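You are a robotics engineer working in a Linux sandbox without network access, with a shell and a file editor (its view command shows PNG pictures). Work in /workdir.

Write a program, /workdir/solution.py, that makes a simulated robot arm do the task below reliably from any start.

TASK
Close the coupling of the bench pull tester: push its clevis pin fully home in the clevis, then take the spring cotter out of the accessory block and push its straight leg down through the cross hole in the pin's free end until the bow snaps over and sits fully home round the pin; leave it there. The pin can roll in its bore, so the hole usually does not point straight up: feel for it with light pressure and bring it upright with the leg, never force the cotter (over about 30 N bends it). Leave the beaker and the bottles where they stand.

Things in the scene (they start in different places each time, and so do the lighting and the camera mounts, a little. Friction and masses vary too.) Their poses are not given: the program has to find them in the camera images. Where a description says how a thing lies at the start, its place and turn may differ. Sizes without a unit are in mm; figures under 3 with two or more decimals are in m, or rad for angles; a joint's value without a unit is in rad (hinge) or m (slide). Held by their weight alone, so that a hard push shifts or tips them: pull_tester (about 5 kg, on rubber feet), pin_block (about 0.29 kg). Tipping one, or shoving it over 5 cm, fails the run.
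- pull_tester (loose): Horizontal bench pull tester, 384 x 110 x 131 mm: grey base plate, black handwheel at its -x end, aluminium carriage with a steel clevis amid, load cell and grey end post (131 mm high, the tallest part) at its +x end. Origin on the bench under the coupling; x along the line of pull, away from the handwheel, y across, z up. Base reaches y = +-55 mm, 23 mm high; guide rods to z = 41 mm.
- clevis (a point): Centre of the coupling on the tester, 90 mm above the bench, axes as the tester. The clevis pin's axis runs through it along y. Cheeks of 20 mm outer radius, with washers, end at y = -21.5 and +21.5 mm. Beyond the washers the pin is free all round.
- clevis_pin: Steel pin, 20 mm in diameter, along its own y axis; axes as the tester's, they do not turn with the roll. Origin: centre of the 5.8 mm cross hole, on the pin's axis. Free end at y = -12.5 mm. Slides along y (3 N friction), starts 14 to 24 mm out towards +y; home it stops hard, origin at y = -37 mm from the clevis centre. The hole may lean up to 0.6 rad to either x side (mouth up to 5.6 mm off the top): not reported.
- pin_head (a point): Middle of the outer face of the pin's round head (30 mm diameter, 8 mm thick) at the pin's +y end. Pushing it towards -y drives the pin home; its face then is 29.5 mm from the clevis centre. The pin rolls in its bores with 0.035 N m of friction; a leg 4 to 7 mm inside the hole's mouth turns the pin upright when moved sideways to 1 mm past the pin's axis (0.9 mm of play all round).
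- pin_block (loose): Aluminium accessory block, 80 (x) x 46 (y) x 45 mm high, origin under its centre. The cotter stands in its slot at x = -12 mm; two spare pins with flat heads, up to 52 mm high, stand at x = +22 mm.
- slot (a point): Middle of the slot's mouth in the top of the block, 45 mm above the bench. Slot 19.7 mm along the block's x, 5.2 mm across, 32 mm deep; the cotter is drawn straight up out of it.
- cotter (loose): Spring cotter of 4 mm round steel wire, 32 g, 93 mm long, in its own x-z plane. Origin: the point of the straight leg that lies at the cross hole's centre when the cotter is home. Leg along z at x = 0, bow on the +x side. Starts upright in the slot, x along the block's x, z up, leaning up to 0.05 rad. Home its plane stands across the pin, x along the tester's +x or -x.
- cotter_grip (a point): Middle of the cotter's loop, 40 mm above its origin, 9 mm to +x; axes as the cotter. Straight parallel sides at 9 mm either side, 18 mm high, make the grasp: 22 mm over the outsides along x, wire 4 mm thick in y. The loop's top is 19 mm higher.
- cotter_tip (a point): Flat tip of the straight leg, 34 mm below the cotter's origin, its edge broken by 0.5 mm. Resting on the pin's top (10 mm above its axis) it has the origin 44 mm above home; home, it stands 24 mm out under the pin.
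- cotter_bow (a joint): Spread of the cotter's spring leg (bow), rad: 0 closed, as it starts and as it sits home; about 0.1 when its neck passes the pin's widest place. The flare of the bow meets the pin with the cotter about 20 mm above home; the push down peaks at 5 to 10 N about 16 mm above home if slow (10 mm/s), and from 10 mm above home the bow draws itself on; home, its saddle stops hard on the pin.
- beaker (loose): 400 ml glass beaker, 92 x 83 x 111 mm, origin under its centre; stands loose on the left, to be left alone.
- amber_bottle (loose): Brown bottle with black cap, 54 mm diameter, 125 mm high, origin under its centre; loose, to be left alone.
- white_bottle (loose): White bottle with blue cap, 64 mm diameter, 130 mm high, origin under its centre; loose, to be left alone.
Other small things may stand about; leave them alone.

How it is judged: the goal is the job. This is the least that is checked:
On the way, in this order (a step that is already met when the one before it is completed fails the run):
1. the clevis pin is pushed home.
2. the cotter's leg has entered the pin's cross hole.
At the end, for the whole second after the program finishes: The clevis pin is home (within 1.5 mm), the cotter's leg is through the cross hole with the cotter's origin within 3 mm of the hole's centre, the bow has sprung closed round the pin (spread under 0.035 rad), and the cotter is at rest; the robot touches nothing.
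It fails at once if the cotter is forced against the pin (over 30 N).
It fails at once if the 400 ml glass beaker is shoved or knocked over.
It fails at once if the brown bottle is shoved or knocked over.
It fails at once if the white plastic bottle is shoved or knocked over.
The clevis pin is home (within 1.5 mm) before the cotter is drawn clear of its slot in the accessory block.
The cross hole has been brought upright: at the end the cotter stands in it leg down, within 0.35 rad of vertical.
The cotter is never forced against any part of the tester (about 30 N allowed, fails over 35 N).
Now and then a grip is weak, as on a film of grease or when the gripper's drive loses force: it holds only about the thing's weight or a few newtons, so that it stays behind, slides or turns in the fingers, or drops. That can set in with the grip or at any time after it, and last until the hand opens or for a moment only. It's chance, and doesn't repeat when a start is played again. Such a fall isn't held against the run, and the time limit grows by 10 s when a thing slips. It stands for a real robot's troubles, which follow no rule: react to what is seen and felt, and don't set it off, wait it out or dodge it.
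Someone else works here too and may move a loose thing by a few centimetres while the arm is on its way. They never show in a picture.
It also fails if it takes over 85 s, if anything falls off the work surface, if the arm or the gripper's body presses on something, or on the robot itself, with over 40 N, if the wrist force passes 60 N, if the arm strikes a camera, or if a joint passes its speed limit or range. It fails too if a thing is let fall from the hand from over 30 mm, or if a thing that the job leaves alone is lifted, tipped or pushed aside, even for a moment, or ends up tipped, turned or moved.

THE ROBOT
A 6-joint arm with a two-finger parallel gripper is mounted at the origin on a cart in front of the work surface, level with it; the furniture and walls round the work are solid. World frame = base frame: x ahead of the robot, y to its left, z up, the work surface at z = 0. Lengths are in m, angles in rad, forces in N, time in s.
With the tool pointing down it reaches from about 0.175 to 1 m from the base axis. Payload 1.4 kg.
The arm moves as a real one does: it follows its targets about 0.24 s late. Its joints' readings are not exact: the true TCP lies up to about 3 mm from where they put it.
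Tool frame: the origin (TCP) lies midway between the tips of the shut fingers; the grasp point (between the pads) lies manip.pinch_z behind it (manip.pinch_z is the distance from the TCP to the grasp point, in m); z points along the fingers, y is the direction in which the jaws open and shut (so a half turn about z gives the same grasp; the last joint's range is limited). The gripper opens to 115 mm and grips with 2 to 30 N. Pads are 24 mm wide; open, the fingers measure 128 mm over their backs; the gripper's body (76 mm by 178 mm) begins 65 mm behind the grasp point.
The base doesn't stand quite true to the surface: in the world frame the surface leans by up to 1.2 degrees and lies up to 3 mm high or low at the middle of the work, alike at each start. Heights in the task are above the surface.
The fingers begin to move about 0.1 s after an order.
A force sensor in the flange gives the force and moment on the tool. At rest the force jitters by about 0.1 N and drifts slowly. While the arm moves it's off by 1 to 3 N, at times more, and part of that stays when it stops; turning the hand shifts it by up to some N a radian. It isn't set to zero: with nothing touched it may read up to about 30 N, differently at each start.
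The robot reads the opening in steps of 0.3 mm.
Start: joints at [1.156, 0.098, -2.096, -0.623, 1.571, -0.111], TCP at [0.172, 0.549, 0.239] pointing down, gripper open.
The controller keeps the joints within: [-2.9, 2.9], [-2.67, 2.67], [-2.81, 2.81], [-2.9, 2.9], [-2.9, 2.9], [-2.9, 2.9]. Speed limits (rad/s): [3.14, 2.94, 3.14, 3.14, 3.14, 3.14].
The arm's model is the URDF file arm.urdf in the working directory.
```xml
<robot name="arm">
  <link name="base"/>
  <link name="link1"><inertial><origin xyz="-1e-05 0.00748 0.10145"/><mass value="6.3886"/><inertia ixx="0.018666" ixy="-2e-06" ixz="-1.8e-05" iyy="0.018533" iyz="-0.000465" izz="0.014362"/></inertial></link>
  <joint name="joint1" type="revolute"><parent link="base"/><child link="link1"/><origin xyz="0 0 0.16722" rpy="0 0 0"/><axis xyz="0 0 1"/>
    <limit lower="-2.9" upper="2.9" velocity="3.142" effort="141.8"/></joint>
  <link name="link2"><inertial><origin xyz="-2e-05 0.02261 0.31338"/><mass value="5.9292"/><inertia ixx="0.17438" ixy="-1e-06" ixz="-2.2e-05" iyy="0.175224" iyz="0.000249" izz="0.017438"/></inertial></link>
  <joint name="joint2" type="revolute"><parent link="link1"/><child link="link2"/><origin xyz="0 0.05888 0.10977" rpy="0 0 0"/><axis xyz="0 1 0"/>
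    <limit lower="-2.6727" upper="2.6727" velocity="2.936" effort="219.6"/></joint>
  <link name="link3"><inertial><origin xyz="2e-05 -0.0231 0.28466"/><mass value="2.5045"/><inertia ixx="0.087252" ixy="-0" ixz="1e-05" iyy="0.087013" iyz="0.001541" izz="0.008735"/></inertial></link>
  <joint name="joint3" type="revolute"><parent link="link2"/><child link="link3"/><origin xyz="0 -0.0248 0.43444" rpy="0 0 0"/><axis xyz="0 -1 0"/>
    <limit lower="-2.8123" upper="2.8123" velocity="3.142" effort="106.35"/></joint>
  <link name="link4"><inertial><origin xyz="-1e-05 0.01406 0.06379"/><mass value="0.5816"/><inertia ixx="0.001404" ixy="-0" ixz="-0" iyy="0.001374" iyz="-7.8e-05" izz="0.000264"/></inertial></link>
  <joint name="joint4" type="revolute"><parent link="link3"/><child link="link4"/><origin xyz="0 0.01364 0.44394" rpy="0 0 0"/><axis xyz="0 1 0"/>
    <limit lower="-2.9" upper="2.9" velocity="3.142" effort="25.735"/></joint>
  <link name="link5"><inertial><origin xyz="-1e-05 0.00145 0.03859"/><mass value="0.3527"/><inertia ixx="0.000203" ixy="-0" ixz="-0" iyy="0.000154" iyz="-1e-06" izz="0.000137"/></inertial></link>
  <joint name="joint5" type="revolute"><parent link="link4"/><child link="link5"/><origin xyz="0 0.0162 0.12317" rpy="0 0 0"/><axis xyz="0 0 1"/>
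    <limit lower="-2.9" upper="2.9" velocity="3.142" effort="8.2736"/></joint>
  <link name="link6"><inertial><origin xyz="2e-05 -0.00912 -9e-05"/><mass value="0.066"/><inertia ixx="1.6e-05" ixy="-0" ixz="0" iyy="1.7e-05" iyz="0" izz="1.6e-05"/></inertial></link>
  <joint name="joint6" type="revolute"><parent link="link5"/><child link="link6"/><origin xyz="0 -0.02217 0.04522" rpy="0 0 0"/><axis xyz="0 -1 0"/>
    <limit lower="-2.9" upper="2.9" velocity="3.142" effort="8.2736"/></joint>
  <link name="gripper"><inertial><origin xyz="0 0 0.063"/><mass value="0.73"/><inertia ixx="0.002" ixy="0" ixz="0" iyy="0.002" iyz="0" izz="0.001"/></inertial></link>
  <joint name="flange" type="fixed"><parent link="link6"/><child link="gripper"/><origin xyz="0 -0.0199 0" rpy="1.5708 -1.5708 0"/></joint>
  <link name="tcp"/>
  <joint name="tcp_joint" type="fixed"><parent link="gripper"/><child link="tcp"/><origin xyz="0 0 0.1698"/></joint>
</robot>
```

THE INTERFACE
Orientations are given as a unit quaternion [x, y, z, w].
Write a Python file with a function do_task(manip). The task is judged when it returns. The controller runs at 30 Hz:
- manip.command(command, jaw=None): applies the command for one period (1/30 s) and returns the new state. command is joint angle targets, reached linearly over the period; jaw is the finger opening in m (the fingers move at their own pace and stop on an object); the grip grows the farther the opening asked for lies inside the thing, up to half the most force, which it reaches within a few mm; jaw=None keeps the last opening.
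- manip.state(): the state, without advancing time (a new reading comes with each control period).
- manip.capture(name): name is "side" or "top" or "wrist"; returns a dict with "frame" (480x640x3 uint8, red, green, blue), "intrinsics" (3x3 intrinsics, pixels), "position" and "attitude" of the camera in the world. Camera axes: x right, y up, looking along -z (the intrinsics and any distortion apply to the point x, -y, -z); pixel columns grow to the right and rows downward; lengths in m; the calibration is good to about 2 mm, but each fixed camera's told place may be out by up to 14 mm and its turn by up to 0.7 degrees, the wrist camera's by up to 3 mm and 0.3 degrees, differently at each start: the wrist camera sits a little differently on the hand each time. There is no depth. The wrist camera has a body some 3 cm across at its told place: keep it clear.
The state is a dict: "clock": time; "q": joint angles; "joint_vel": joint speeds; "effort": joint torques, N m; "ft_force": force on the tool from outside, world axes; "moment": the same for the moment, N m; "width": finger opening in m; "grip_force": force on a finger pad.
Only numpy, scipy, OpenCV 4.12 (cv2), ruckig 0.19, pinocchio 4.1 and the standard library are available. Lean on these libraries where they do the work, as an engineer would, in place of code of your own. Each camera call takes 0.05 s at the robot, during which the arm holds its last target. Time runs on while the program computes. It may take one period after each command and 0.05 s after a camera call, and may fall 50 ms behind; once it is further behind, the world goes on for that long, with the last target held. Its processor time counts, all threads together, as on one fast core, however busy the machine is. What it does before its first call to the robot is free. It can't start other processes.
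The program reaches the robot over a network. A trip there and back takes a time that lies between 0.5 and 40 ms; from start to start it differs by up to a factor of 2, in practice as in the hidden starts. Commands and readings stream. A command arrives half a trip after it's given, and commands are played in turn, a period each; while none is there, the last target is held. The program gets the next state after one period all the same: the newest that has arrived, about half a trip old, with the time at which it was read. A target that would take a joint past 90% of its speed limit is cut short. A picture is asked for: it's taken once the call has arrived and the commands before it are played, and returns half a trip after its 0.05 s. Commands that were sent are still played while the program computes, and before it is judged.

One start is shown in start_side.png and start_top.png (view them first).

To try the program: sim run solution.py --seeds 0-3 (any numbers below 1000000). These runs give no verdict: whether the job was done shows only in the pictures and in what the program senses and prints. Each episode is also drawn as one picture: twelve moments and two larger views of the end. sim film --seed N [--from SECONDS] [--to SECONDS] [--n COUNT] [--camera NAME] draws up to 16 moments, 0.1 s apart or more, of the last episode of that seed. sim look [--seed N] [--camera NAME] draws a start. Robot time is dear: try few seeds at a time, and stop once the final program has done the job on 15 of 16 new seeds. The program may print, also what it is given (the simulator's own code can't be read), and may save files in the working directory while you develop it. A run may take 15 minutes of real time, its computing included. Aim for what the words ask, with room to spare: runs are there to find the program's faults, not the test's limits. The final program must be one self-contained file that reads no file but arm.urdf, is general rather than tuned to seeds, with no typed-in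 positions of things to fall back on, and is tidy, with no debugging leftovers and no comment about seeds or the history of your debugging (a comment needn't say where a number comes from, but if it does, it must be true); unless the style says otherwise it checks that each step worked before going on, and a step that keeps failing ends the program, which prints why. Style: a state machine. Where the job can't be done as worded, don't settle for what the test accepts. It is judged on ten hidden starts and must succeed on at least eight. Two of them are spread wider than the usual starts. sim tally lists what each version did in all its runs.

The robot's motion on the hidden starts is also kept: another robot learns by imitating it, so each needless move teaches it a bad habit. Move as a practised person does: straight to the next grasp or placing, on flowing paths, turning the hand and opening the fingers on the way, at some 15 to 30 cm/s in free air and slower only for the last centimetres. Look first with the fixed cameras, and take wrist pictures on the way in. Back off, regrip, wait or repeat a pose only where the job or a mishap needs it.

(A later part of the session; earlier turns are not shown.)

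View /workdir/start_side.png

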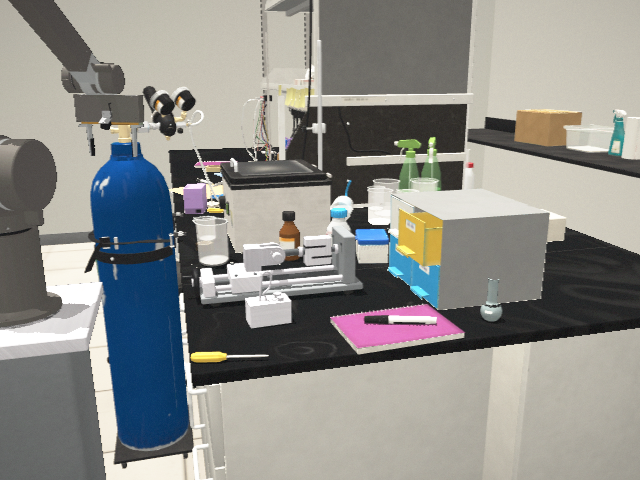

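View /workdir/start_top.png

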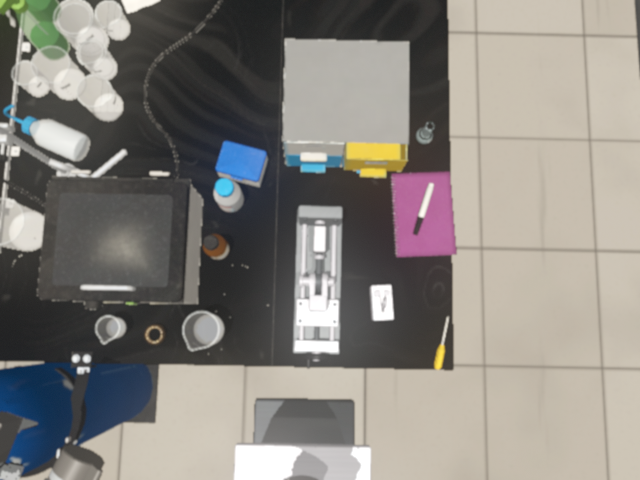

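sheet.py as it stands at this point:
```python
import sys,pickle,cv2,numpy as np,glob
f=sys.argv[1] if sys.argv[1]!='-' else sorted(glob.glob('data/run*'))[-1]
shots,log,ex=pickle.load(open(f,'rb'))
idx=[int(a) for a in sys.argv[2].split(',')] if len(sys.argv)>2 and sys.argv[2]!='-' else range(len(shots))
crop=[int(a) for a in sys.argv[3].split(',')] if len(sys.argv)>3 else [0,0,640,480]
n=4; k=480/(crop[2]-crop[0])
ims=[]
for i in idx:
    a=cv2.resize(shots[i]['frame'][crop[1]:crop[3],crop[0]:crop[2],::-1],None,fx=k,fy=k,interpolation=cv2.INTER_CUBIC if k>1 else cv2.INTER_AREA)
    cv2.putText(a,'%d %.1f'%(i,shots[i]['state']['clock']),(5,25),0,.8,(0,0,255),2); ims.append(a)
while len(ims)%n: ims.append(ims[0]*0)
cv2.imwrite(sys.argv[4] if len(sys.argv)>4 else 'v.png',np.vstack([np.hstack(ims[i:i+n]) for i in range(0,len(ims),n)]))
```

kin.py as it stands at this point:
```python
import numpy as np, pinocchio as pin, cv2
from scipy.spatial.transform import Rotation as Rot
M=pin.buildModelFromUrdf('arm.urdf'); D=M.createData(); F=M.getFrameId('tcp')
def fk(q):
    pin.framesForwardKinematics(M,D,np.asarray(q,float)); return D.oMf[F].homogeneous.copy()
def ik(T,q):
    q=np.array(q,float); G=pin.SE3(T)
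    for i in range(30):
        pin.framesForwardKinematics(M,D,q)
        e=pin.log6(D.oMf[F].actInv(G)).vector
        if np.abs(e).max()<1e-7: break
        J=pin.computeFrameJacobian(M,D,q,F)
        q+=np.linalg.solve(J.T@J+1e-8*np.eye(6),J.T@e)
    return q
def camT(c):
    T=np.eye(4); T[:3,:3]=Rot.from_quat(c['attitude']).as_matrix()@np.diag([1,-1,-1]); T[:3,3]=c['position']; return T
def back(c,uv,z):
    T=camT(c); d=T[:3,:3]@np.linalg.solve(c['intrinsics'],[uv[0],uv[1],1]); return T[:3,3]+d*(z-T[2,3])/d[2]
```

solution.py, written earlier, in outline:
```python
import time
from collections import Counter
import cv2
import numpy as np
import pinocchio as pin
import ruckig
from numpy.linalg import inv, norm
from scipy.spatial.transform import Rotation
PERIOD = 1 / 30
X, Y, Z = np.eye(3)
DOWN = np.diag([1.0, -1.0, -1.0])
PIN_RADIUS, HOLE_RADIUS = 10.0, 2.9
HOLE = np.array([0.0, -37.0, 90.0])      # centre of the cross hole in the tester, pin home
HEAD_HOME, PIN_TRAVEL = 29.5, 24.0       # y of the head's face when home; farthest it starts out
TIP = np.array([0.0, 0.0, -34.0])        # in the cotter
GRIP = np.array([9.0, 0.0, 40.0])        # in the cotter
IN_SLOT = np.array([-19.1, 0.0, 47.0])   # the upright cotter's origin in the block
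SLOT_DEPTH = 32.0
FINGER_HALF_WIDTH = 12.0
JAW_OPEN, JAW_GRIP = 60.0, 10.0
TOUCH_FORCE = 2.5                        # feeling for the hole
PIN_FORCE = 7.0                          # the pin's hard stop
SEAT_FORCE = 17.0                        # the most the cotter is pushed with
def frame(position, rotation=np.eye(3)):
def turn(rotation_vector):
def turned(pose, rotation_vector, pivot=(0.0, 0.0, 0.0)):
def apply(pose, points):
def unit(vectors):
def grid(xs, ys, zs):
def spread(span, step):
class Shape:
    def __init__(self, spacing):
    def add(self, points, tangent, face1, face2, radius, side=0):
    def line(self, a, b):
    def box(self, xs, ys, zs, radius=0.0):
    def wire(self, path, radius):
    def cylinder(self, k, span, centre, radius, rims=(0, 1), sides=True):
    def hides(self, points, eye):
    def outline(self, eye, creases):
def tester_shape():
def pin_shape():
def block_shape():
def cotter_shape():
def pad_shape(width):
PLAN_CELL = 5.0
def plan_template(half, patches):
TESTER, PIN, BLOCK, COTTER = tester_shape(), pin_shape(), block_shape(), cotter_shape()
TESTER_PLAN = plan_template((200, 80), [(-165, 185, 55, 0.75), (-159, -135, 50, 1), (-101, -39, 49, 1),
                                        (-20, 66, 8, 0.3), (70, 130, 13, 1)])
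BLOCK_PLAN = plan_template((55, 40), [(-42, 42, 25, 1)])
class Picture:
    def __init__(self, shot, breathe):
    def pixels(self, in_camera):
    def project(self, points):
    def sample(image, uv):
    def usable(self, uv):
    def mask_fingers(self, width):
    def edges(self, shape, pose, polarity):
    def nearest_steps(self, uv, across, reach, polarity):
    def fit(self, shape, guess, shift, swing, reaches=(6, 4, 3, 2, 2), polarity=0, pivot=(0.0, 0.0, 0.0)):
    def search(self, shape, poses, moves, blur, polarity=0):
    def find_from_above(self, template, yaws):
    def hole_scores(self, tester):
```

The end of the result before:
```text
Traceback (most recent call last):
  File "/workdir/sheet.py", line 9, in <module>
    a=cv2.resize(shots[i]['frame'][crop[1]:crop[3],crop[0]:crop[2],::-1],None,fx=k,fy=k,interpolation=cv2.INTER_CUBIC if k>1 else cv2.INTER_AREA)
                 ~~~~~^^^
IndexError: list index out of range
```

```bash
cd /workdir; python sheet.py data/run_214411_942.pkl 5,8,9,10,11,12 200,180,380,380 v1.png;python sheet.py data/run_214412_349.pkl 4,7,8,9,10,11 200,180,380,380 v2.png; python -c "
import cv2,numpy as np
cv2.imwrite('v.png',np.vstack([cv2.imread('v1.png'),cv2.imread('v2.png')]))"
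cat > tr.py <<'E'
import sys,pickle,numpy as np
from kin import fk
np.set_printoptions(precision=1,suppress=True,linewidth=150)
shots,log,ex=pickle.load(open(sys.argv[1],'rb')); a,b=float(sys.argv[2]),float(sys.argv[3]); k=int(sys.argv[4]); f0=None
for q,j,s in log[::k]:
    if a<=s['clock']<=b:
        if f0 is None: f0=s['ft_force']; m0=s['moment']
        print('%.2f'%s['clock'],fk(q)[:3,3]*1000,fk(s['q'])[:3,3]*1000,s['ft_force']-f0,((s['moment']-m0)*100),'w %.1f g %.1f'%(s['width']*1000,s['grip_force']))
E
python tr.py data/run_214412_349.pkl 8.9 10.6 2;echo; python tr.py data/run_214412_349.pkl 15.2 19.6 3; echo;python tr.py data/run_214411_942.pkl 16.9 20.6 3
```

View /workdir/v.png

```text
8.93 [ 415.8 -201.    76.2] [ 415.9 -201.1   93.1] [0. 0. 0.] [0. 0. 0.] w 60.0 g 0.0
9.00 [ 415.8 -201.    76.1] [ 415.6 -200.9   86.8] [ 0.3 -0.2 -0.3] [-0.2 -0.3  0.7] w 60.0 g 0.0
9.07 [ 415.8 -201.    76.1] [ 415.2 -200.7   81.8] [-0.2  1.2 -0.4] [-0.2 -0.   1.3] w 60.0 g 0.0
9.13 [ 415.8 -201.    76.1] [ 415.1 -200.6   78.6] [-0.5  0.3 -0.7] [ 0.2 -0.5  0.5] w 60.0 g 0.0
9.20 [ 415.8 -201.    76.1] [ 415.3 -200.7   77.2] [-0.9  0.2 -0.3] [-0.7  0.4  0.6] w 60.0 g 0.0
9.27 [ 415.8 -201.    76.1] [ 415.7 -201.    77. ] [-1.2  0.3  0.1] [-0.8  1.1  0.7] w 58.3 g 0.0
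9.33 [ 415.8 -201.    76.1] [ 416.  -201.2   77.2] [-1.1  0.2  0.2] [1.  0.9 1.3] w 50.2 g 0.0
9.40 [ 415.8 -201.    76.1] [ 416.2 -201.3   77.3] [-1.2  0.3  0.1] [-0.7  0.8  0.8] w 40.2 g 0.0
9.47 [ 415.8 -201.    76.1] [ 416.3 -201.3   77.2] [-1.1  0.3  0.2] [-0.7 -0.6  1.2] w 29.8 g 0.0
9.53 [ 415.8 -201.    76.1] [ 416.2 -201.3   77. ] [-1.   0.4  1.6] [-0.5 -2.4  0.4] w 21.2 g 15.0
9.60 [ 415.8 -201.    76.1] [ 416.3 -201.3   77. ] [-1.1  0.3  2.5] [2.5 1.9 1.7] w 21.2 g 15.0
9.67 [ 415.8 -201.    76.1] [ 416.3 -201.4   76.9] [-0.9  0.4  3.6] [1.3 1.8 0.7] w 21.2 g 15.0
9.73 [ 415.7 -201.    76.9] [ 416.2 -201.3   76.7] [-1.   0.4  0.5] [2.6 4.7 0.5] w 21.5 g 6.3
9.80 [ 415.7 -200.9   79.9] [ 416.  -201.2   76.4] [-0.8  0.4  0.3] [0.1 1.  0.7] w 21.8 g 1.8
9.87 [ 415.6 -200.8   85.8] [ 415.8 -201.    76.2] [-0.7  0.5  0.3] [-1.5 -2.5  0.1] w 21.8 g 1.7
9.93 [ 415.5 -200.8   93.4] [ 415.3 -200.7   76.1] [-1.  -0.1  0.3] [-0.3 -1.3  0.8] w 21.8 g 1.6
10.00 [ 415.4 -200.7  101.4] [ 414.8 -200.3   77.5] [-0.3  0.2 -1. ] [-2.4 -6.7  0.1] w 21.8 g 1.6
10.07 [ 415.4 -200.7  109.4] [ 414.5 -200.1   81.3] [ 0.   1.  -1.6] [-6.5 -9.7  0.3] w 21.2 g 15.0
10.13 [ 415.3 -200.6  117.4] [ 414.3 -200.    87.3] [-0.9  0.2 -0.6] [-4.6 -5.8  0.4] w 21.2 g 15.0
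10.20 [ 415.2 -200.5  125.4] [ 414.4 -200.1   94.6] [-1.1  0.4 -0.6] [-1.4  1.  -0. ] w 21.2 g 15.0
10.35 [ 415.1 -200.5  133.4] [ 414.9 -200.4  112.2] [-1.2  0.3 -1. ] [ 0.5  0.9 -0.1] w 21.2 g 15.0
10.42 [ 415.1 -200.4  141.2] [ 415.3 -200.6  119.7] [-1.7 -0.1 -1.1] [-0.3  0.5  1.4] w 21.2 g 15.0
10.48 [ 415.  -200.4  147.7] [ 415.5 -200.7  125.3] [-1.4  0.2 -0.6] [-0.5 -1.4  1.8] w 21.2 g 15.0
10.55 [ 414.9 -200.3  151.7] [ 414.9 -200.3  129.8] [-0.7  0.8 -0.7] [ 0.3 -0.2  0.6] w 21.2 g 15.0

15.25 [490.5 -80.5 158. ] [490.1 -80.4 162.6] [0. 0. 0.] [0. 0. 0.] w 21.2 g 15.0
15.35 [491.  -80.6 156.7] [490.2 -80.5 161.1] [ 0.3 -0.  -0.4] [-1.6  1.7  1. ] w 21.2 g 15.0
15.45 [491.4 -80.6 156. ] [490.4 -80.5 159.2] [ 0.1 -0.4 -0.1] [-3.7  1.6 -0.5] w 21.2 g 15.0
15.55 [491.4 -80.6 155.7] [490.6 -80.6 157.4] [ 0.7 -0.2 -0.8] [-3.   5.7  0.1] w 21.2 g 15.0
15.65 [491.5 -80.6 153.6] [490.7 -80.7 156.2] [0.9 0.2 0.1] [-1.8  7.3 -0.2] w 21.2 g 15.0
15.75 [491.5 -80.7 151.1] [490.9 -80.8 155.6] [ 0.2 -0.1 -0.1] [-1.1 20.8 -0.5] w 21.2 g 15.0
15.85 [491.5 -80.7 148.6] [491.3 -80.9 154.5] [-1.  -0.1 -0.2] [ 0.4 40.4 -0.6] w 21.2 g 15.0
15.95 [491.6 -80.7 146.3] [491.3 -80.9 152.4] [-1.  -0.1  1. ] [ 0.4 47.7 -0.9] w 21.2 g 15.0
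16.05 [491.6 -80.7 146. ] [491.4 -80.9 149.9] [-1.9 -0.3  0.2] [-0.5 57.5 -0.7] w 21.2 g 15.0
16.15 [491.6 -80.7 145.4] [491.2 -80.9 147.5] [-1.6 -0.1 -0. ] [-0.4 51.4  0.1] w 21.2 g 15.0
16.25 [491.6 -80.7 144.4] [491.2 -80.9 146.3] [-1.6 -0.1  0.7] [ 0.4 52.4 -0.7] w 21.2 g 15.0
16.35 [491.6 -80.7 143.4] [491.3 -80.9 145.7] [-1.9 -0.1  0.3] [ 0.8 64.1 -0.9] w 21.2 g 15.0
16.45 [491.6 -80.7 142.4] [491.4 -80.9 145. ] [-2.4 -0.1  0.6] [ 1.4 68.9 -1.1] w 21.2 g 15.0
16.55 [491.7 -80.7 141.4] [491.4 -80.8 144. ] [-2.4 -0.1  0.2] [ 0.9 71.3 -0.2] w 21.2 g 15.0
16.65 [491.7 -80.7 140.4] [491.7 -80.8 143.2] [-3.2  0.1  2.3] [ 1.9 82.   0.2] w 21.2 g 15.0
16.75 [491.7 -80.8 139.4] [492.2 -81.  142.6] [-2.7 -0.2  3.5] [ 2.7 75.4 -0.3] w 21.2 g 15.0
16.85 [491.7 -80.8 138.4] [492.6 -81.  142. ] [-2.4  0.2  5.2] [ 3.4 69.6 -0.7] w 21.2 g 15.0
16.95 [491.7 -80.8 137.4] [493.2 -81.2 141.6] [-2.4  0.8  7.7] [ 5.3 63.9 -0.3] w 21.2 g 15.0
17.05 [491.7 -80.8 136.4] [493.7 -81.3 141.1] [-1.9  0.8  9.5] [ 6.5 62.9 -0. ] w 21.2 g 15.1
17.15 [491.7 -80.8 136. ] [494.2 -81.4 140.6] [-1.   0.6  9.7] [ 5.4 55.4 -0.4] w 21.2 g 15.1
17.25 [491.8 -80.8 135.3] [494.2 -81.4 139.6] [-0.6  0.4  8.1] [ 4.3 39.8 -0.6] w 21.2 g 15.0
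17.35 [491.8 -80.8 133.5] [494.3 -81.4 138.9] [-0.6  0.6  9.9] [ 5.5 45.7 -0.5] w 21.2 g 15.1
17.45 [491.8 -80.8 131.7] [494.2 -81.4 138.1] [-0.4  0.4  7.5] [ 3.6 36.7  0.7] w 21.2 g 15.0
17.55 [491.9 -80.8 129.9] [493.9 -81.3 136.3] [0.4 0.1 5. ] [ 0.8  9.4 -0.5] w 21.2 g 15.0
17.65 [491.9 -80.9 128.1] [493.2 -81.1 134. ] [ 2.1 -0.5  1.4] [ -4.2 -16.2  -0.2] w 21.0 g 15.0
17.75 [491.9 -80.9 127. ] [492.2 -80.8 131.1] [ 2.5 -0.2 -0.4] [ -1.6 -29.8   0.1] w 21.0 g 15.0
17.85 [491.9 -80.9 126.8] [491.6 -80.6 128.7] [ 1.8  0.9 -2.1] [ -1.4 -30.1   0.3] w 21.0 g 15.0
17.95 [491.9 -80.9 126.2] [491.2 -80.5 127. ] [ 2.   0.2 -3.8] [ -2.2 -32.5   0.1] w 21.0 g 15.0
18.05 [491.9 -80.9 125.6] [491.3 -80.5 126.5] [ 1.3 -0.2 -3.7] [ -1.2 -18.4  -0. ] w 21.0 g 15.0
18.15 [491.9 -80.9 125. ] [491.5 -80.6 126.2] [ 1.2 -0.4 -3.1] [-0.6 -4.7  0.6] w 21.0 g 15.0
18.25 [492.  -80.9 124.4] [491.6 -80.7 125.7] [ 0.5 -0.3 -2.3] [ 2.2 12.8  0.2] w 21.0 g 15.0
18.35 [492.  -80.9 123.8] [491.7 -80.8 125.3] [-0.4  0.  -1. ] [ 1.  36.3 -1. ] w 21.0 g 15.0
18.45 [492.  -80.9 123.2] [491.7 -80.8 124.7] [-1.2 -0.1 -0.6] [ 0.7 55.2 -1.4] w 21.0 g 15.0
18.55 [492.  -80.9 122.6] [491.8 -80.8 124.1] [-1.2 -0.3 -0.7] [ 0.7 59.  -0.9] w 21.0 g 15.0
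18.65 [492.  -80.9 122. ] [491.8 -80.8 123.5] [-1.5 -0.1 -0.5] [ 1.3 62.  -0.2] w 21.0 g 15.0
18.75 [492.  -80.9 121.4] [491.9 -80.9 123. ] [-1.9 -0.   0.1] [ 1.4 64.7 -1.8] w 21.0 g 15.0
18.85 [492.  -80.9 121. ] [492.2 -80.9 122.6] [-2.6  0.1  2.1] [ 2.6 80.4 -0.7] w 21.0 g 15.0
19.03 [492.3 -81.  122.5] [492.7 -81.  122.1] [-2.1  0.1  4.8] [ 4.  69.5 -1. ] w 21.0 g 15.0
19.13 [492.3 -81.  122.5] [492.5 -81.  121.8] [-1.7  0.2 -0.7] [-0.1 55.4 -0.9] w 22.7 g 0.0
19.23 [492.3 -81.  122.5] [491.8 -80.8 121.2] [-2.  -0.2 -0.2] [ 0.2 54.2  0.3] w 35.6 g 0.0
19.33 [492.3 -80.9 124.5] [491.7 -80.7 121.1] [-1.8 -0.2  0. ] [ 0.6 53.8 -0.5] w 43.9 g 0.0
19.43 [492.2 -80.8 132.4] [491.6 -80.7 121.4] [-1.8 -0.4  0.2] [ 0.  53.5 -0.5] w 44.8 g 0.0
19.53 [492.2 -80.6 145.9] [491.  -80.6 122.9] [-1.4 -0.4 -0.4] [-0.5 54.  -0.3] w 45.1 g 0.0

16.95 [556.9 -70.7 150.3] [555.6 -70.5 152.8] [0. 0. 0.] [0. 0. 0.] w 21.2 g 15.0
17.05 [556.9 -70.7 149.5] [555.6 -70.5 150.9] [-0.5  0.5 -0.7] [ 1.8  9.1 -0.2] w 21.2 g 15.0
17.15 [557.  -70.8 147.1] [555.8 -70.5 149.9] [-1.6  0.9 -0.7] [ 3.9 25.1  1.9] w 21.2 g 15.0
17.25 [557.  -70.8 144.6] [556.2 -70.6 149.2] [-2.3  1.  -0.6] [11.  53.8  1.2] w 21.2 g 15.0
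17.35 [557.  -70.8 142.1] [556.6 -70.7 147.9] [-3.3  2.  -0.3] [14.5 74.   1.1] w 21.2 g 15.0
17.45 [557.1 -70.8 140.4] [556.9 -70.8 145.8] [-3.2  1.4 -1.8] [16.9 81.1  2.3] w 21.2 g 15.0
17.55 [557.1 -70.8 140.3] [556.8 -70.8 143.2] [-3.1  1.3 -1.1] [14.7 73.5  1.1] w 21.2 g 15.0
17.65 [557.1 -70.8 139.4] [557.3 -70.9 141.8] [-2.8  0.7  2.1] [14.5 70.7  1.1] w 21.2 g 15.0
17.75 [557.1 -70.8 138.4] [557.7 -71.  141.4] [-3.5  1.1  2.8] [17.5 77.   0.6] w 21.2 g 15.0
17.85 [557.1 -70.8 137.4] [558.  -71.1 141.1] [-3.4  1.   4.6] [17.4 76.2  0.8] w 21.2 g 15.1
17.95 [557.2 -70.8 136.4] [558.5 -71.2 140.6] [-3.6  0.9  6.3] [17.8 77.2  0.7] w 21.2 g 15.1
18.05 [557.2 -70.8 135.4] [558.9 -71.3 140.2] [-2.8  1.   8.4] [17.5 73.2  1.7] w 21.5 g 15.1
18.15 [557.2 -70.9 134.4] [559.3 -71.4 139.5] [-2.5  1.   7.7] [14.8 62.5  0.7] w 21.5 g 15.1
18.25 [557.2 -70.9 133.4] [559.6 -71.5 138.8] [-2.7  1.4  9.4] [17.  69.6  1.7] w 21.5 g 15.1
18.35 [557.2 -70.9 132.4] [560.  -71.6 138.3] [-2.3  1.1 11.2] [14.7 63.8  2.2] w 21.5 g 15.2
18.45 [557.2 -70.9 131.4] [559.8 -71.5 137.1] [-1.7  1.2  7.9] [ 9.8 39.8  0.3] w 21.5 g 15.1
18.55 [557.3 -70.9 130.5] [559.2 -71.4 135.3] [-0.9  1.2  3.5] [ 4.7 18.7  0.2] w 21.2 g 15.0
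18.65 [557.3 -70.9 130.3] [558.6 -71.3 133.5] [0.7 0.4 0.7] [ -2.  -11.5   0.9] w 21.2 g 15.0
18.75 [557.3 -70.9 129. ] [558.2 -71.1 132. ] [ 1.4  0.2 -0.9] [ -7.3 -25.7   0.9] w 21.2 g 15.0
18.85 [557.3 -70.9 127.2] [557.5 -71.  130.6] [ 2.1  0.4 -1.5] [ -9.  -39.    0.3] w 21.2 g 15.0
18.95 [557.4 -70.9 125.4] [557.6 -71.  129.7] [ 1.3  0.9 -0.6] [ -6.8 -26.7   0.7] w 21.2 g 15.0
19.05 [557.4 -70.9 123.6] [557.3 -70.9 128. ] [ 1.2  0.2 -3.5] [ -9.  -38.1   0.4] w 21.2 g 15.0
19.15 [557.4 -70.9 121.8] [556.9 -70.8 125.8] [ 1.8  0.2 -4.6] [-10.1 -44.3   1.2] w 21.2 g 15.0
19.25 [557.4 -71.  121.3] [556.8 -70.8 123.9] [ 0.4  0.4 -2.9] [ -3.7 -13.8   1.4] w 21.2 g 15.0
19.35 [557.4 -71.  120.9] [556.7 -70.8 122.3] [-1.2  0.6 -1.6] [ 5.5 25.5  0.8] w 21.2 g 15.0
19.45 [557.5 -71.  120.3] [557.  -70.9 121.7] [-1.   0.9 -0.6] [ 5.4 27.   1.2] w 21.2 g 15.0
19.55 [557.5 -71.  119.7] [557.3 -70.9 121.4] [-1.5  0.9  0.2] [ 7.5 33.8  1.8] w 21.2 g 15.0
19.65 [557.5 -71.  119.1] [557.6 -71.  121.1] [-2.2  1.   2. ] [11.  48.6  0.9] w 21.2 g 15.0
19.84 [557.7 -71.1 120.9] [558.1 -71.1 120.4] [-2.3  0.8  5.5] [12.8 51.9  1.8] w 21.2 g 15.0
19.94 [557.7 -71.1 120.9] [558.3 -71.2 120.2] [-1.8  1.3  5.5] [10.6 43.1  0.7] w 21.2 g 15.0
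20.04 [557.7 -71.1 120.9] [557.3 -70.9 119.3] [-2.3  0.9 -2.1] [ 7.9 41.   0.9] w 31.0 g 0.0
20.14 [557.7 -71.  121.7] [557.2 -70.9 119.3] [-1.8  0.9 -1.8] [ 7.8 39.1  1.1] w 42.8 g 0.0
20.24 [557.5 -71.  127.3] [557.1 -70.9 119.4] [-2.2  0.8 -2.1] [ 7.9 39.5  0.6] w 44.8 g 0.0
20.34 [557.2 -71.  139.4] [556.8 -70.8 120.4] [-1.9  0.2 -2.2] [ 8.2 40.1  0.5] w 45.1 g 0.0
20.44 [556.8 -71.  154.3] [556.2 -70.7 124.2] [-1.8  1.  -1.7] [ 7.4 39.9  1.6] w 45.1 g 0.0
20.54 [556.5 -70.9 167.3] [556.3 -70.7 133.4] [-1.9  0.9 -3.2] [ 8.4 39.7  0.3] w 45.1 g 0.0
```

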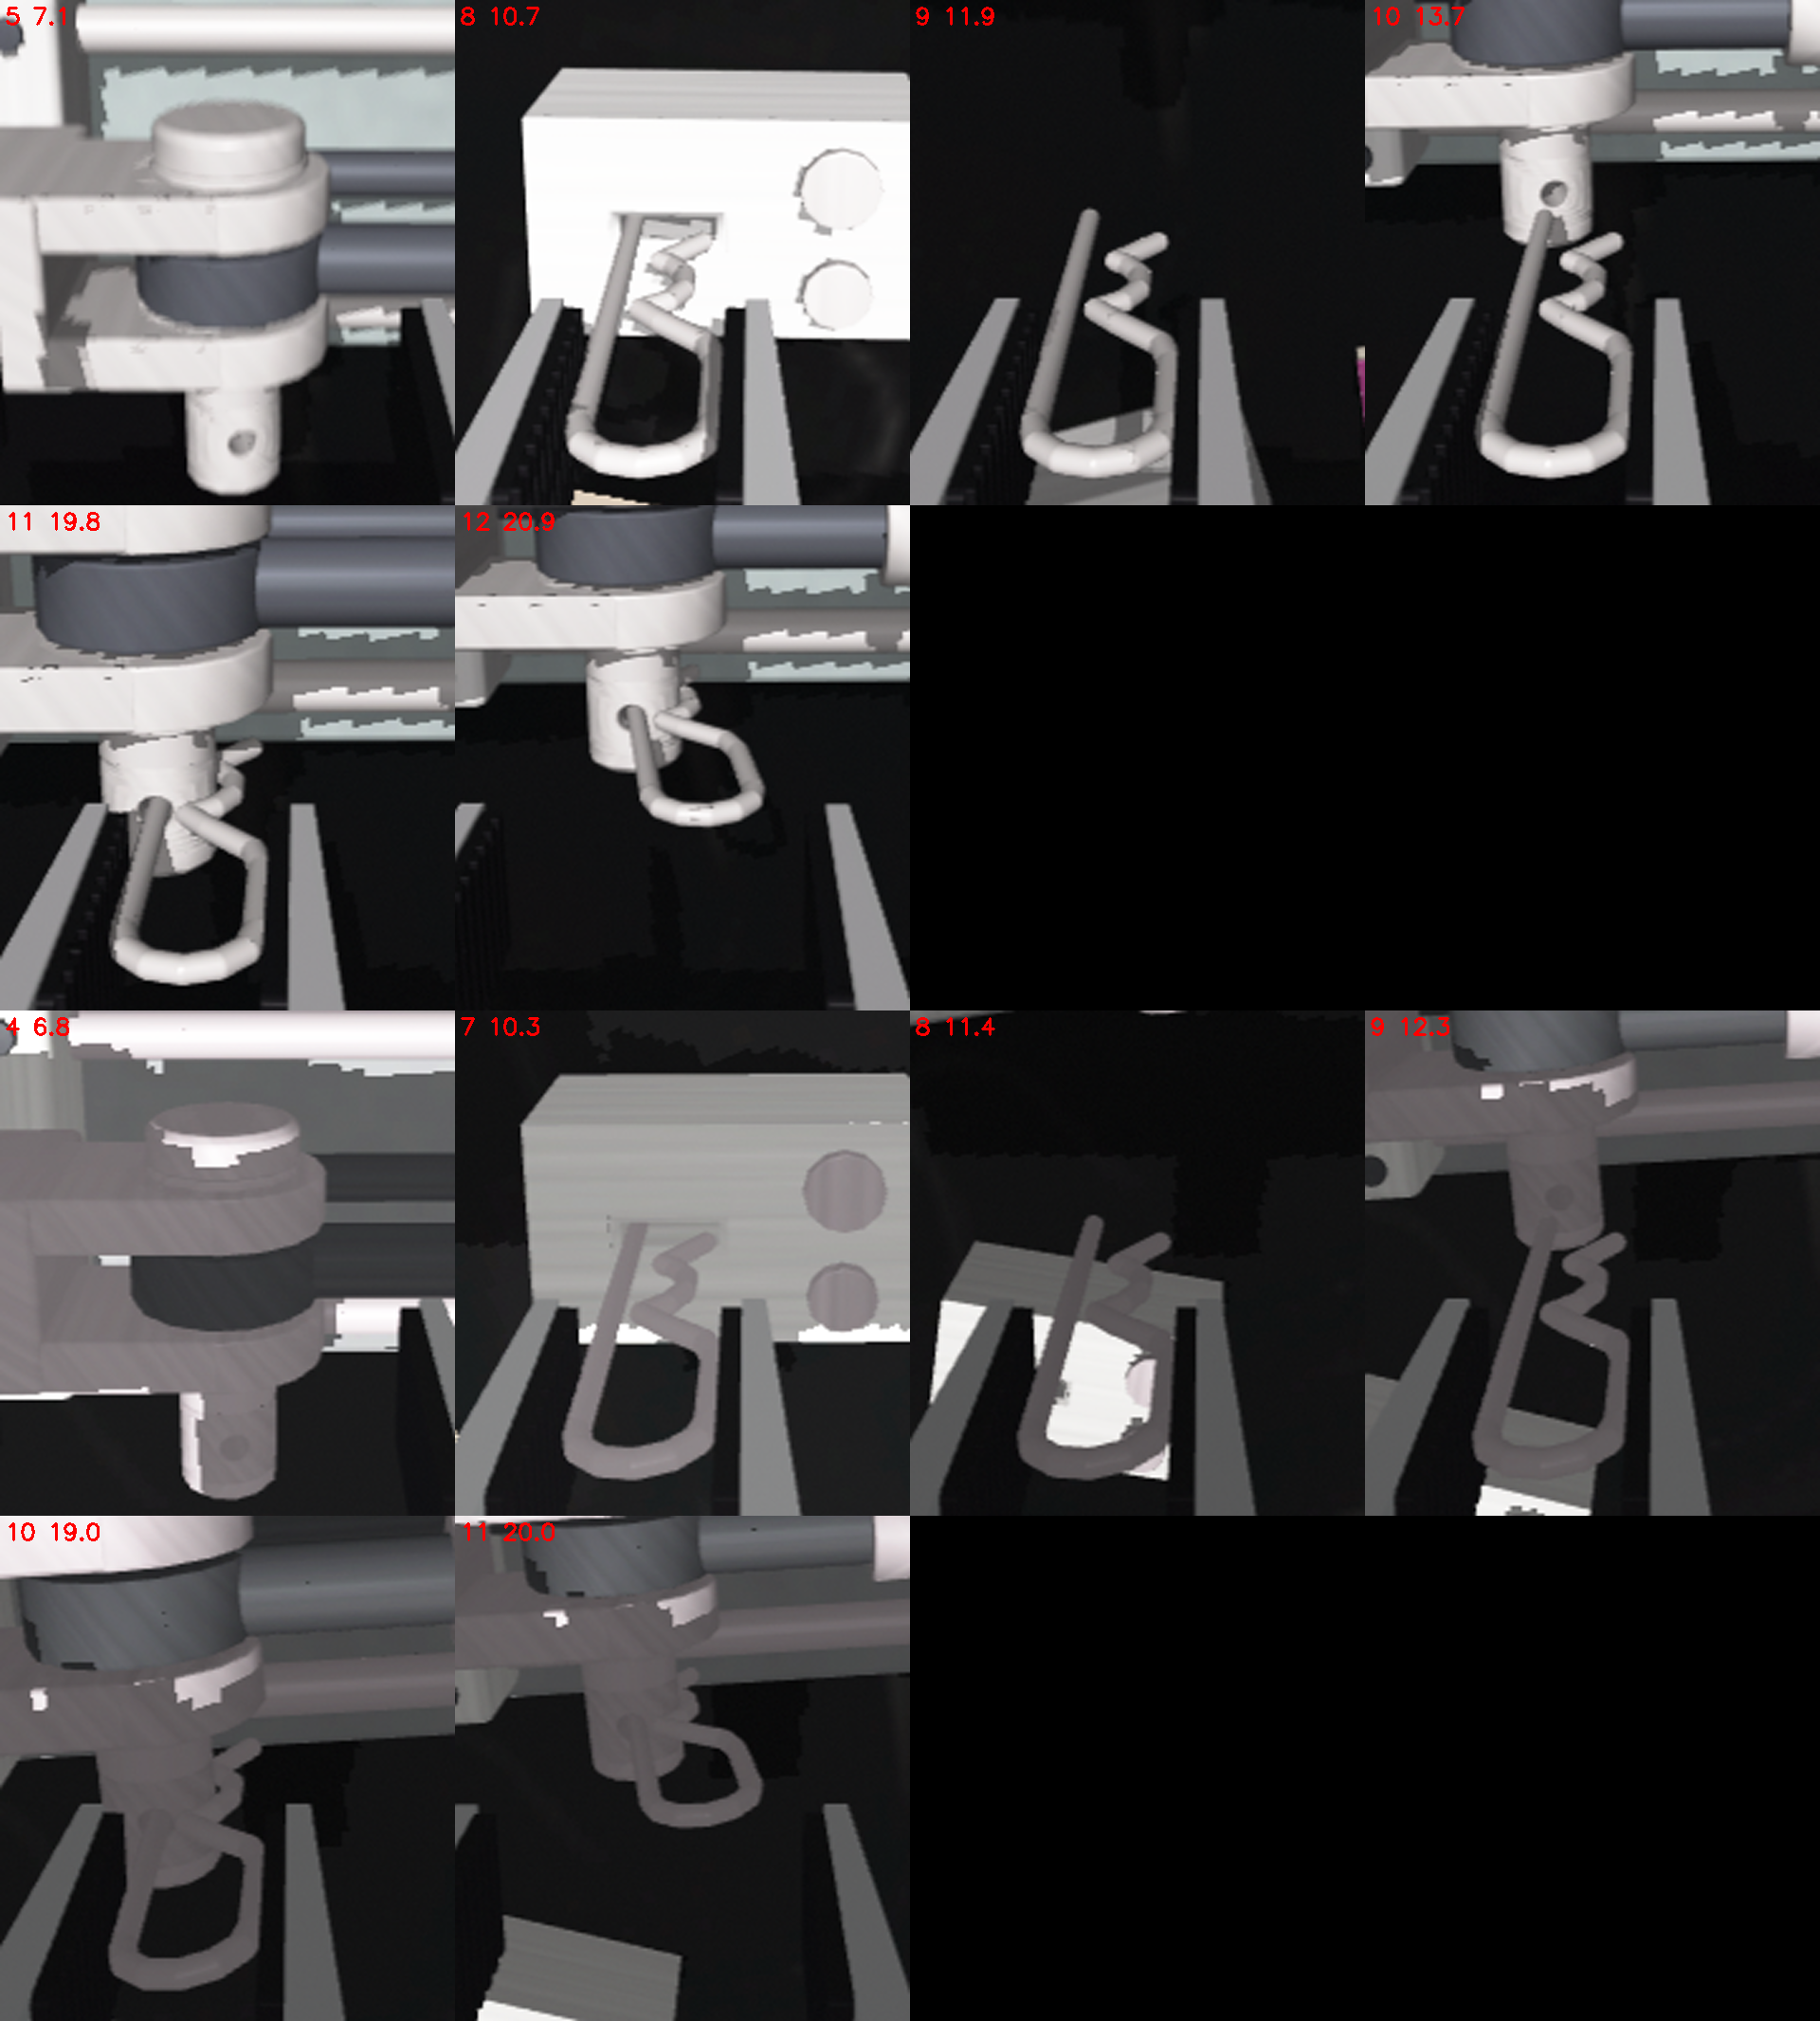

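```bash
cd /workdir; cat > off.py <<'E'
import solution as S
from solution import *
import pickle,glob
from kin import fk
np.set_printoptions(precision=2,suppress=True,linewidth=150)
def fmt(x): return '%s%s'%(x[:3,3].round(1),Rotation.from_matrix(x[:3,:3]).as_euler('xyz',degrees=True).round(1))
def load(f):
    shots,log,ex=pickle.load(open(f,'rb')); nb=lambda:0
    w=Picture(shots[1],nb); tool=fk(shots[1]['state']['q']); tool[:3,3]*=1000; told=inv(tool)@w.pose
    seen,sh=w.fit(pad_shape(115),tool,3,.004,(14,9,5,3,2),-1); mount=inv(seen)@w.pose
    def P(i,mask=True):
        p=Picture(shots[i],nb); p.tool=p.pose@inv(told); p.pose=p.tool@mount; p.width=shots[i]['state']['width']*1000
        if mask:p.mask_fingers(p.width)
        return p
    return shots,log,P
E
cat > t.py <<'E'
from off import *
H=inv(Job.over(np.eye(4),GRIP-11.5*Z))
for f,idx in zip(sorted(glob.glob('data/run*')),[(13,14,15,17),(8,9,10),(7,8,9)]):
    shots,log,P=load(f)
    for i in idx:
      for mode in (0,1,2):
        p=P(i,mode==0)
        if mode: p.solids=[(pad_shape(p.width+(0,0,-1.2)[mode]),p.tool)]
        g=p.search(COTTER,[turned(p.tool@H,a*X,GRIP) for a in spread(.12,.04)],grid(0,spread(3,1),spread(8,1)),1.3)
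        for k in range(2): g,sh=p.fit(COTTER,g,(1,5,8),(.05,.02,.05),(4,3,2,2),pivot=GRIP)
        print(f[-7:],i,mode,fmt(inv(p.tool)@g),round(sh,2),apply(inv(p.tool)@g,TIP))
E
python t.py
```

```text
148.pkl 13 0 [-0.3 -9.6 29.5][-179.7   -0.6   91. ] 0.9 [-0.1  -9.96 63.53]
148.pkl 13 1 [-0.2 -9.6 29.4][-179.8   -0.6   91. ] 0.9 [-0.07 -9.95 63.38]
148.pkl 13 2 [-0.2 -9.6 29.2][-179.8   -0.6   90.9] 0.91 [-0.03 -9.94 63.25]
148.pkl 14 0 [-0.3 -9.6 29.4][-179.7   -0.5   90.8] 0.92 [-0.1  -9.87 63.42]
148.pkl 14 1 [-0.2 -9.5 29.3][-179.8   -0.5   90.8] 0.92 [-0.09 -9.86 63.35]
148.pkl 14 2 [-0.2 -9.5 29.2][-179.8   -0.5   90.8] 0.92 [-0.05 -9.85 63.24]
148.pkl 15 0 [-0.  -9.5 29. ][-179.8   -0.5   90.9] 0.88 [ 0.07 -9.79 62.95]
148.pkl 15 1 [-0.  -9.5 29. ][-179.8   -0.5   90.9] 0.88 [ 0.08 -9.79 62.96]
148.pkl 15 2 [ 0.  -9.5 28.9][-179.9   -0.5   90.9] 0.88 [ 0.1  -9.78 62.88]
148.pkl 17 0 [-0.1 -9.5 29.2][-179.8   -0.5   90.9] 0.87 [ 0.03 -9.82 63.21]
148.pkl 17 1 [-0.1 -9.5 29.1][-179.8   -0.5   90.9] 0.87 [ 0.06 -9.81 63.09]
148.pkl 17 2 [-0.1 -9.5 29.1][-179.8   -0.5   90.8] 0.88 [ 0.06 -9.81 63.06]
942.pkl 8 0 [ 0.5 -9.2 29.9][179.7  -0.3  89.6] 0.79 [ 0.27 -9.41 63.94]
942.pkl 8 1 [ 0.6 -9.2 29.7][179.6  -0.3  89.5] 0.81 [ 0.34 -9.38 63.75]
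942.pkl 8 2 [ 0.6 -9.2 29.8][179.7  -0.3  89.9] 0.82 [ 0.42 -9.36 63.79]
942.pkl 9 0 [-0.1 -9.6 31.9][179.9  -0.4  90.5] 0.85 [-0.17 -9.83 65.89]
942.pkl 9 1 [-0.1 -9.6 31.8][179.9  -0.4  90.5] 0.9 [-0.15 -9.82 65.83]
942.pkl 9 2 [ 0.1 -9.6 31.3][179.8  -0.4  90.6] 0.89 [ 0.03 -9.78 65.34]
942.pkl 10 0 [ 0.4 -9.4 30.6][179.9  -0.3  90.6] 0.84 [ 0.34 -9.65 64.57]
942.pkl 10 1 [ 0.4 -9.4 30.6][179.9  -0.4  90.7] 0.87 [ 0.35 -9.65 64.57]
942.pkl 10 2 [ 0.5 -9.4 30.4][179.8  -0.4  90.7] 0.88 [ 0.4  -9.63 64.45]
349.pkl 7 0 [-1.2 -8.6 32.9][-179.8    0.6   84.7] 0.86 [-1.05 -8.28 66.89]
349.pkl 7 1 [-1.2 -8.6 32.7][-179.8    0.6   84.6] 0.87 [-1.03 -8.27 66.73]
349.pkl 7 2 [-1.1 -8.6 32.7][-179.8    0.6   84.6] 0.86 [-1.   -8.26 66.68]
349.pkl 8 0 [-1.  -8.5 32.4][-179.9    0.6   84.9] 0.84 [-0.87 -8.15 66.41]
349.pkl 8 1 [-0.8 -8.5 32.1][-180.     0.7   84.8] 0.83 [-0.76 -8.12 66.07]
349.pkl 8 2 [-0.8 -8.5 32.1][-180.     0.7   84.9] 0.84 [-0.75 -8.11 66.06]
349.pkl 9 0 [-5.5 -9.9 40.5][175.3  -0.9  89.7] 0.63 [ -8.3  -10.38  74.36]
349.pkl 9 1 [-1.2 -8.6 32.7][-179.9    0.6   84.7] 0.81 [-1.14 -8.23 66.71]
349.pkl 9 2 [-1.2 -8.6 32.6][-180.     0.6   84.7] 0.79 [-1.11 -8.21 66.6 ]
```

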